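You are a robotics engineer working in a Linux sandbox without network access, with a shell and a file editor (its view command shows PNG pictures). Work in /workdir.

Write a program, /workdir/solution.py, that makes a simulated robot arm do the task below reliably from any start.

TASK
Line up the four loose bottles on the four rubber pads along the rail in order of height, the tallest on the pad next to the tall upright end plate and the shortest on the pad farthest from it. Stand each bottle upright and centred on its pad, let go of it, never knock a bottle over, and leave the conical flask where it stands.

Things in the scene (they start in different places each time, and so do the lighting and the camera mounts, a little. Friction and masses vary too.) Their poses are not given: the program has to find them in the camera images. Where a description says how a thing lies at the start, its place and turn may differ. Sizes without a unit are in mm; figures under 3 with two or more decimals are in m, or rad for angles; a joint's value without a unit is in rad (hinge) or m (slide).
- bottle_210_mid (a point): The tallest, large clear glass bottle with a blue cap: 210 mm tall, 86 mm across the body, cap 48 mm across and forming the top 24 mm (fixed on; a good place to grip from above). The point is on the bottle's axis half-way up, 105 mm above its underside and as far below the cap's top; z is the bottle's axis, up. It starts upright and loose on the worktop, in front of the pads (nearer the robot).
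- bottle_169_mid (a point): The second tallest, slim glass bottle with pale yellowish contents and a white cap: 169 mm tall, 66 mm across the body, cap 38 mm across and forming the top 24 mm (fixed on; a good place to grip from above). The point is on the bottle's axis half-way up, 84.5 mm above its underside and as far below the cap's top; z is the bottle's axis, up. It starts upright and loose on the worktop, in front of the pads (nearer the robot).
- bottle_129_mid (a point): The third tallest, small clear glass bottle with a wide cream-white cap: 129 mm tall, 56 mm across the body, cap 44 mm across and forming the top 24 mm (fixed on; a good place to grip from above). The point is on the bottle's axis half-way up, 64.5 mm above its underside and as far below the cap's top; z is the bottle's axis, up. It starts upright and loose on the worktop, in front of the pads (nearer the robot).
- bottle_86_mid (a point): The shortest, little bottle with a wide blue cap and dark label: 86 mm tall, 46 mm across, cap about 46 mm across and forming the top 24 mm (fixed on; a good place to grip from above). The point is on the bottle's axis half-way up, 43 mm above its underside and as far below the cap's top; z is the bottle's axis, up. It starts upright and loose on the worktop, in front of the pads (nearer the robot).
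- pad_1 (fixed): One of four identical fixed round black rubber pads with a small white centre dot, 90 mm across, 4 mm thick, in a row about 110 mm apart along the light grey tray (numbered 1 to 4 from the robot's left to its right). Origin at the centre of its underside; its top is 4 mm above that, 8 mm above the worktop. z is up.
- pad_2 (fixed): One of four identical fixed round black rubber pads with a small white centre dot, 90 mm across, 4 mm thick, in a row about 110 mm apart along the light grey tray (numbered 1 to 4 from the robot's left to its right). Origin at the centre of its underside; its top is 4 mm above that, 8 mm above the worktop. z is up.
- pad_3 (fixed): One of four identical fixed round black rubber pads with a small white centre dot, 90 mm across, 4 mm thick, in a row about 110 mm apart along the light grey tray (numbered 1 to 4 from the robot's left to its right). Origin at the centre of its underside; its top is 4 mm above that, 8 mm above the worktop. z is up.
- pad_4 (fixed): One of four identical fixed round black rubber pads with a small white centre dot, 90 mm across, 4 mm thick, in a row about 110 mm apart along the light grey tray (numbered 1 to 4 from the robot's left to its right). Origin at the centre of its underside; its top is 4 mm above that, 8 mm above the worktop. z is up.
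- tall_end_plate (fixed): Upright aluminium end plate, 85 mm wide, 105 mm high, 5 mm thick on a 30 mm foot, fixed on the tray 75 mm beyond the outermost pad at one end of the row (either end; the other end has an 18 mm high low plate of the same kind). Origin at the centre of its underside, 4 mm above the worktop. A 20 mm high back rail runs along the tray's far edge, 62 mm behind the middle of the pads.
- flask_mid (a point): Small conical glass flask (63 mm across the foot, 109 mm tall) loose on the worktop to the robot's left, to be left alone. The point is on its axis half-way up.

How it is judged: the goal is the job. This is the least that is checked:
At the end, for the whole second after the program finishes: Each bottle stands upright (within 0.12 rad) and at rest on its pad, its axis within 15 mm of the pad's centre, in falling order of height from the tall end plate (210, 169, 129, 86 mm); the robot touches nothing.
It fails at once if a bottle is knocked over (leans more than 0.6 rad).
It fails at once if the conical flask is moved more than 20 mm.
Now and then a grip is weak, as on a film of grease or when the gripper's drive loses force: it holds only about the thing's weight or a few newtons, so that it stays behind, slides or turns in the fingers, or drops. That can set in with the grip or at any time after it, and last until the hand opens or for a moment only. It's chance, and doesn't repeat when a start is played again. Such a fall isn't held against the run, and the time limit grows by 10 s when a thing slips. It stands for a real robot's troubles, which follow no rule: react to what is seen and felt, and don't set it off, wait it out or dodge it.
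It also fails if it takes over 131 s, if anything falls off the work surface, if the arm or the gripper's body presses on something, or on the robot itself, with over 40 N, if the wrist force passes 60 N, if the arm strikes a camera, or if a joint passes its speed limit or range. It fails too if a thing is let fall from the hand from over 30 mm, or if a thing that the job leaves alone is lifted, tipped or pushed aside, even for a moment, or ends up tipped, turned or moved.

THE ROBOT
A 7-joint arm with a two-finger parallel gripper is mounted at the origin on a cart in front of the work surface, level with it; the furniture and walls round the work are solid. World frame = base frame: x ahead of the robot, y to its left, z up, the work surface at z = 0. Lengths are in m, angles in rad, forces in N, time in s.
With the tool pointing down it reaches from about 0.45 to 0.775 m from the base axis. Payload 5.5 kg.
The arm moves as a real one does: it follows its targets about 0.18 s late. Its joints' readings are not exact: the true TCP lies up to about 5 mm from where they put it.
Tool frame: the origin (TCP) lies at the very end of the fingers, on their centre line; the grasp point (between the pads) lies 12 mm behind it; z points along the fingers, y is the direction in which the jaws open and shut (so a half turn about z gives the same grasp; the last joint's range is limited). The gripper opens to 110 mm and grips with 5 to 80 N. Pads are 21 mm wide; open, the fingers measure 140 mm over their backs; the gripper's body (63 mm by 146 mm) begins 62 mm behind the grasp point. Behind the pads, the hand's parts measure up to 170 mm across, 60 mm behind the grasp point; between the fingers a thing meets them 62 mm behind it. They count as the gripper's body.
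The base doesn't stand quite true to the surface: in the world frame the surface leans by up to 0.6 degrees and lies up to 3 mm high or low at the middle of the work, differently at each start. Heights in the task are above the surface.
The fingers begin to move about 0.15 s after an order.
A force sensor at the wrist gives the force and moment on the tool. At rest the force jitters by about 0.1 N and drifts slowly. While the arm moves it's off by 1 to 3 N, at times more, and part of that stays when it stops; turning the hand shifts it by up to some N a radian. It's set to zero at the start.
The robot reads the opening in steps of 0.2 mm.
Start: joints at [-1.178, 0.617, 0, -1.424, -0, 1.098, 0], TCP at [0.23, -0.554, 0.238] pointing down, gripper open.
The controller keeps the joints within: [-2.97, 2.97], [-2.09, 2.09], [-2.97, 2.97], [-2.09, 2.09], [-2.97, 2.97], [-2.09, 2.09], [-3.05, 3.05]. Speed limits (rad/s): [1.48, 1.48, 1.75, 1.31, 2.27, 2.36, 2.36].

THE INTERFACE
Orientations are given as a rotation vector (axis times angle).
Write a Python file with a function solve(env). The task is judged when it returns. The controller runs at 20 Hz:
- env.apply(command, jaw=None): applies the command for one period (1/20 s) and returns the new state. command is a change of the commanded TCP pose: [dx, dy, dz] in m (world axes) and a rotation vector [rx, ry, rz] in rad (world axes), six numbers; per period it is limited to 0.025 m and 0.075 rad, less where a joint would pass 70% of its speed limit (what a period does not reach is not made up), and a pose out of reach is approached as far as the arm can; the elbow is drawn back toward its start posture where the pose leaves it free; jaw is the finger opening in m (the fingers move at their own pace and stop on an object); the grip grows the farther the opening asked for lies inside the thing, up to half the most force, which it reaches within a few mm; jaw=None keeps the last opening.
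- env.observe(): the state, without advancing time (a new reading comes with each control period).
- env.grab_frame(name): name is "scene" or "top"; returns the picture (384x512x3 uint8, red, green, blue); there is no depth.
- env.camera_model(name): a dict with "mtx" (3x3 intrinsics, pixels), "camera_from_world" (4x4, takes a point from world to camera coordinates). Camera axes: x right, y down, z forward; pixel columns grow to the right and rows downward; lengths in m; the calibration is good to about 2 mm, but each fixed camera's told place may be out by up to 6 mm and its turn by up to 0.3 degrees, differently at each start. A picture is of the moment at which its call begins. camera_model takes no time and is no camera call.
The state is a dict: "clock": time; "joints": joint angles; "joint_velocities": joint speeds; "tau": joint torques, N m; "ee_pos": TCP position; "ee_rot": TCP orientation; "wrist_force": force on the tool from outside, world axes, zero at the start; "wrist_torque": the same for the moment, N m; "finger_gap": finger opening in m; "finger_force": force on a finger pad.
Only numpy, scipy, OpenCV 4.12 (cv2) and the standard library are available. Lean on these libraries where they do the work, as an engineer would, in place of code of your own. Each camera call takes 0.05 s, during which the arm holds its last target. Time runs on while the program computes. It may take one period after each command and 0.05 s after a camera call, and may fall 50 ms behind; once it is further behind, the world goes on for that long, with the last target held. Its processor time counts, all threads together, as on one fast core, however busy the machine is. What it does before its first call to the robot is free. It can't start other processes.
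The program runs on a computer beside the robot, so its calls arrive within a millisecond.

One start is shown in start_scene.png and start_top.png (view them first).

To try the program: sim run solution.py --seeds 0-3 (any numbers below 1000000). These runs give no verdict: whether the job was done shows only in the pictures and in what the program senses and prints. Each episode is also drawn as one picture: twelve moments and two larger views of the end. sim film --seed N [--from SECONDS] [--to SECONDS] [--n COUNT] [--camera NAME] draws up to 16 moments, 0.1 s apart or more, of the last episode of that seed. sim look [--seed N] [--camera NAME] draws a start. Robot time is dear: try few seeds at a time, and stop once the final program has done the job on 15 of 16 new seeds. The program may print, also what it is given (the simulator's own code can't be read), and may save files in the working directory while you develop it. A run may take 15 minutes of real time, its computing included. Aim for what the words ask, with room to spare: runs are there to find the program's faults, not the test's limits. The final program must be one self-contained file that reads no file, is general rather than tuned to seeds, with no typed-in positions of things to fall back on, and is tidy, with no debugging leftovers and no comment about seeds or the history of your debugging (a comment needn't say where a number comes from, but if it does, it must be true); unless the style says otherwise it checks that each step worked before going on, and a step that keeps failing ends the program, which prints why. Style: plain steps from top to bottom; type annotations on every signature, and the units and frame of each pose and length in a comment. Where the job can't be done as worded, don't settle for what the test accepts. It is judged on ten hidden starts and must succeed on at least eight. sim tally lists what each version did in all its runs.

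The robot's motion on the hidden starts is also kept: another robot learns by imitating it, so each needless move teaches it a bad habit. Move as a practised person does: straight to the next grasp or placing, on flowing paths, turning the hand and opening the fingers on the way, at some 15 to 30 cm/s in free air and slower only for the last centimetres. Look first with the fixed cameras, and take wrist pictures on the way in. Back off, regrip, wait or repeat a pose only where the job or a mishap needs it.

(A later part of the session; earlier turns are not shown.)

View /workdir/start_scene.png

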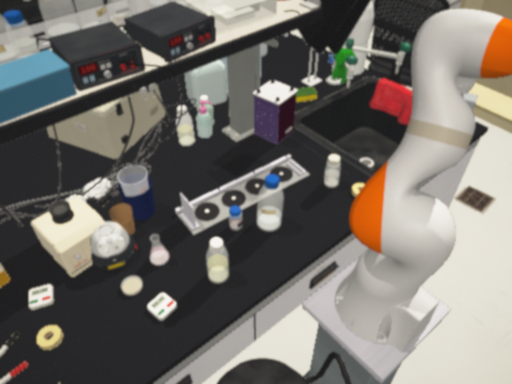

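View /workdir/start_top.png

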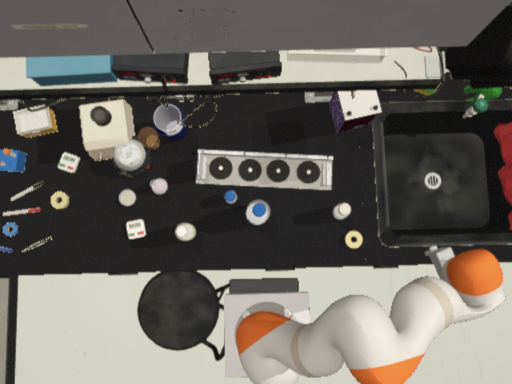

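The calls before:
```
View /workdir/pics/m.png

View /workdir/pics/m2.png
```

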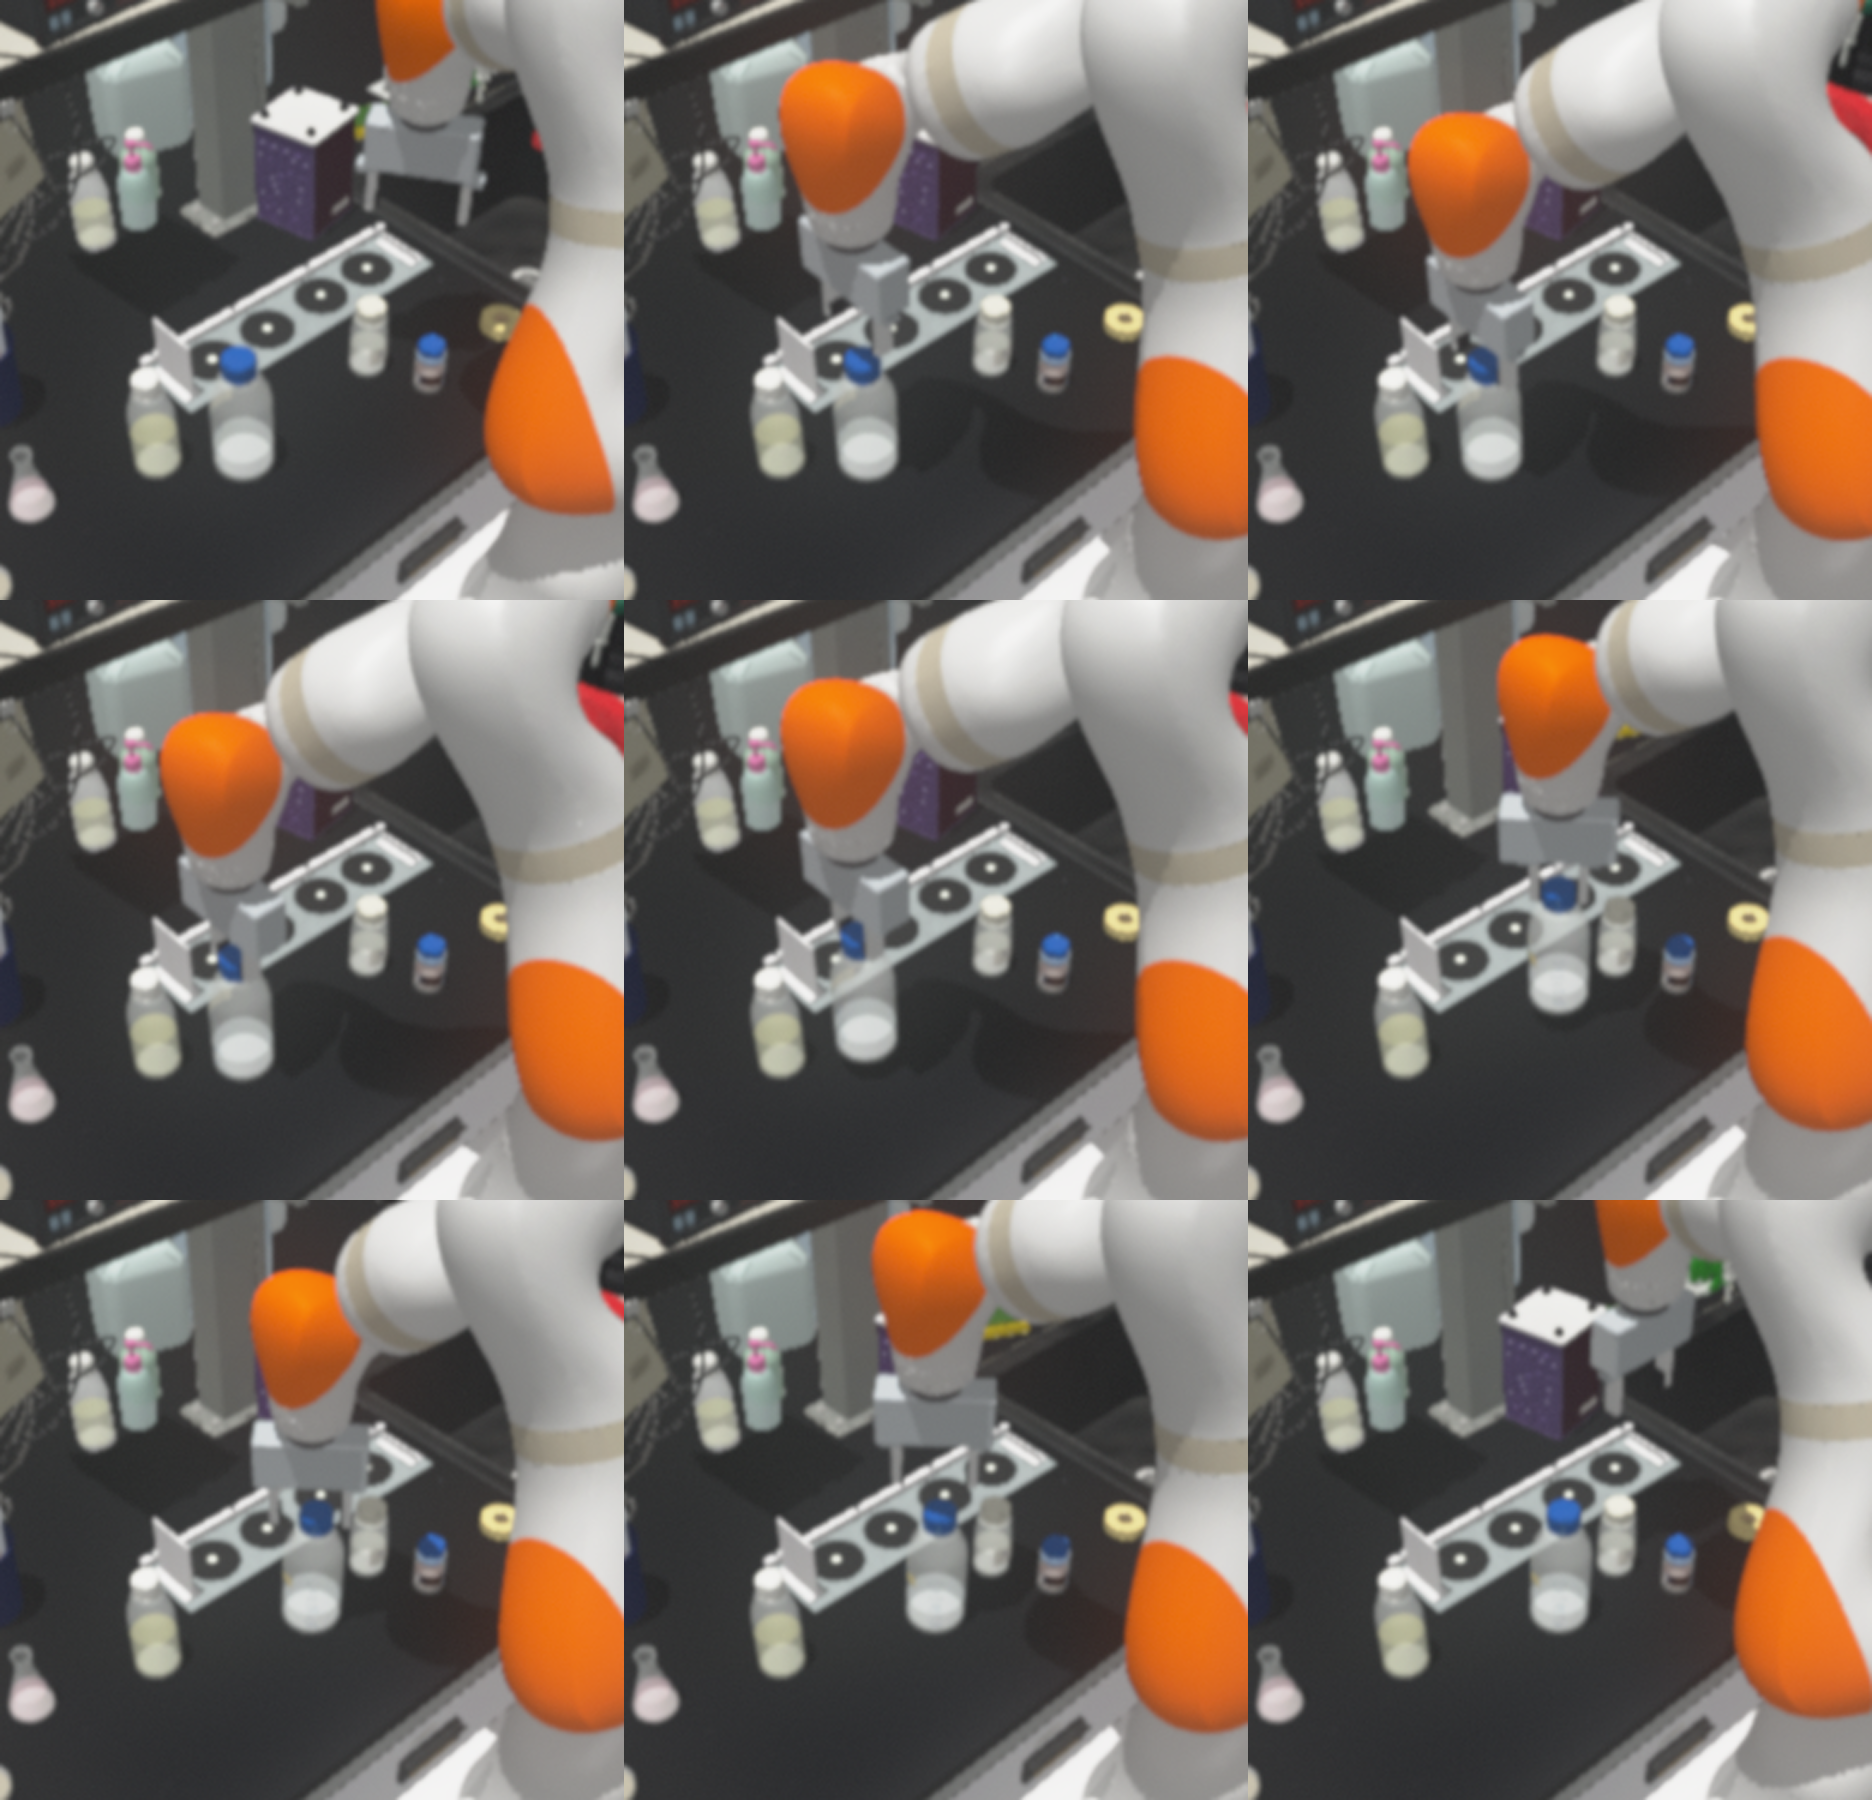

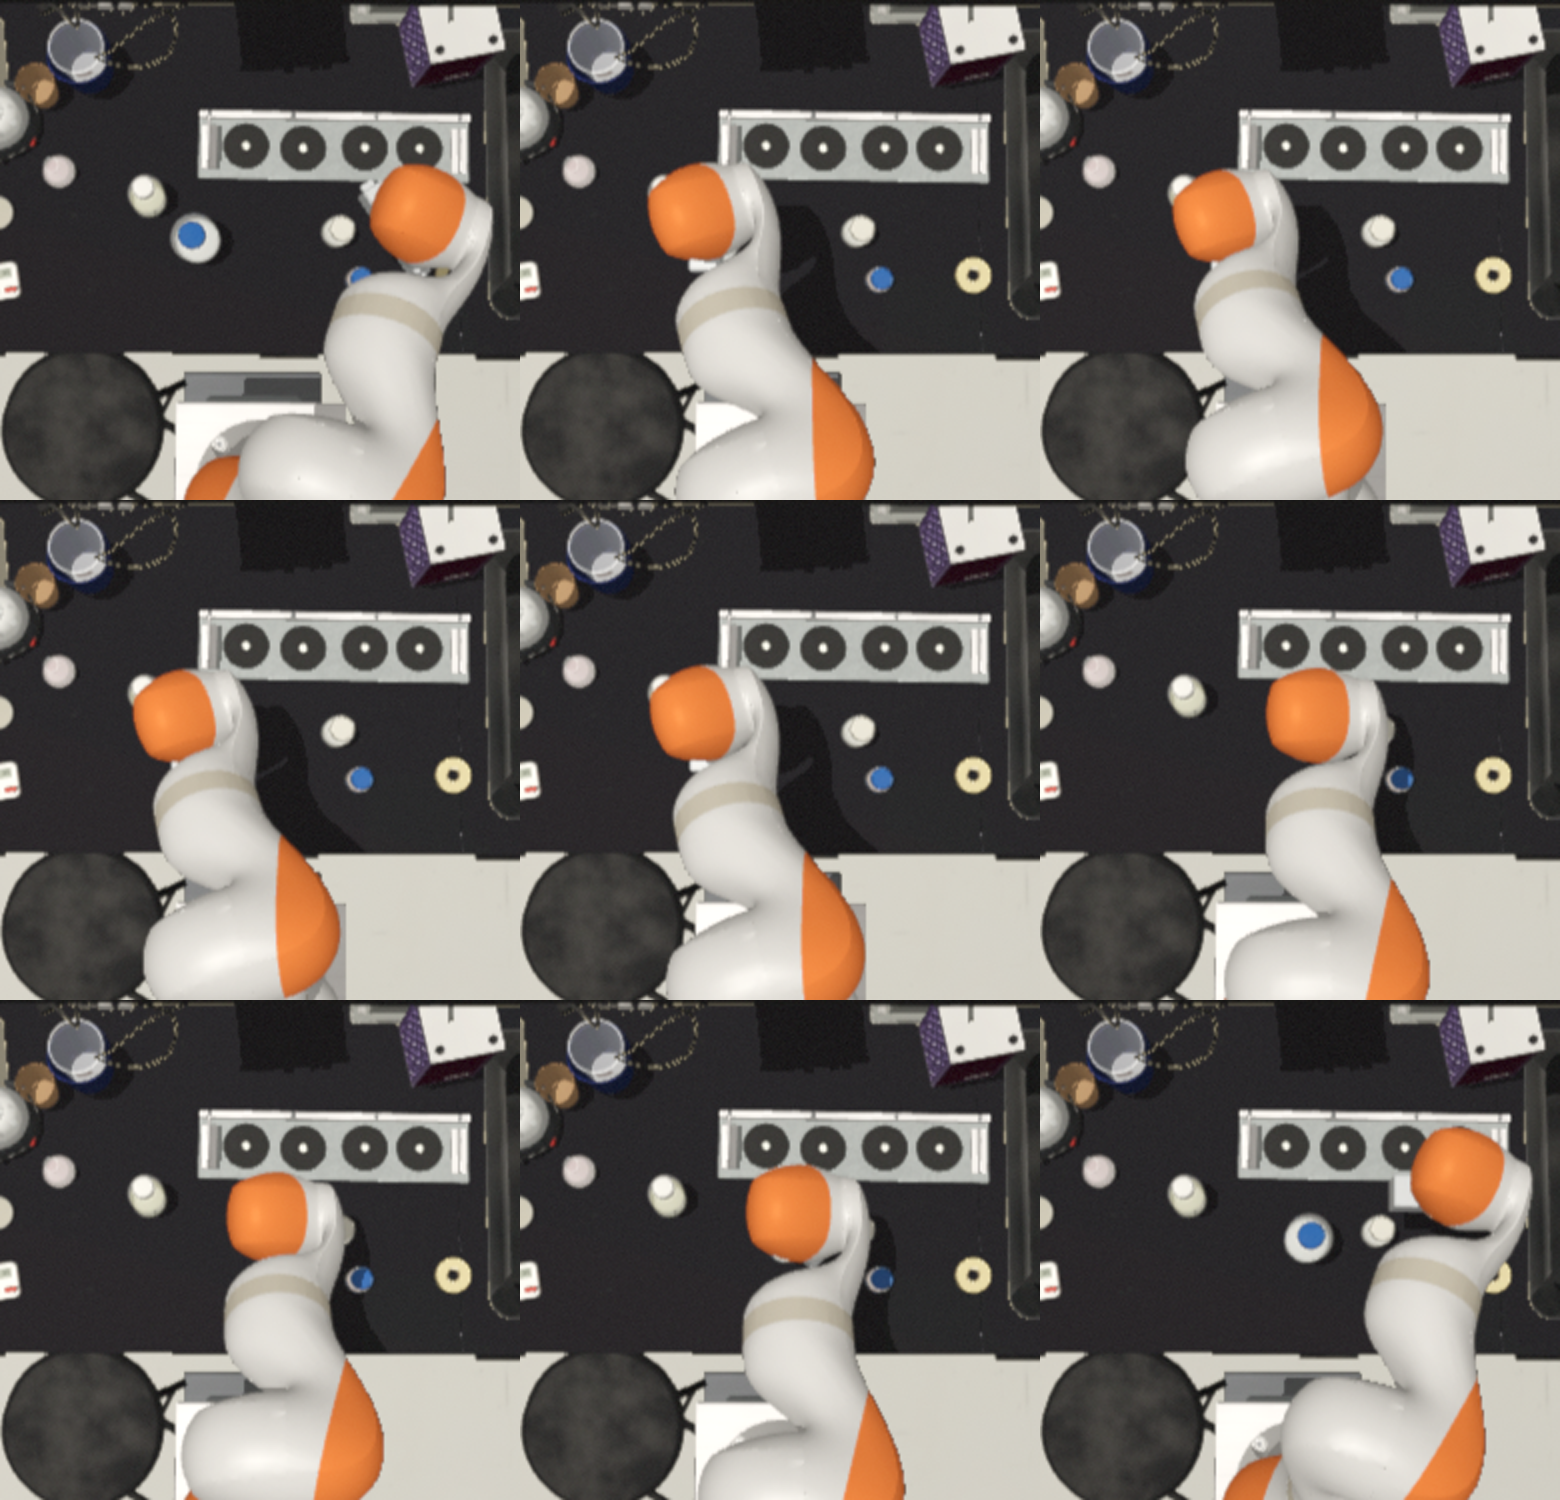

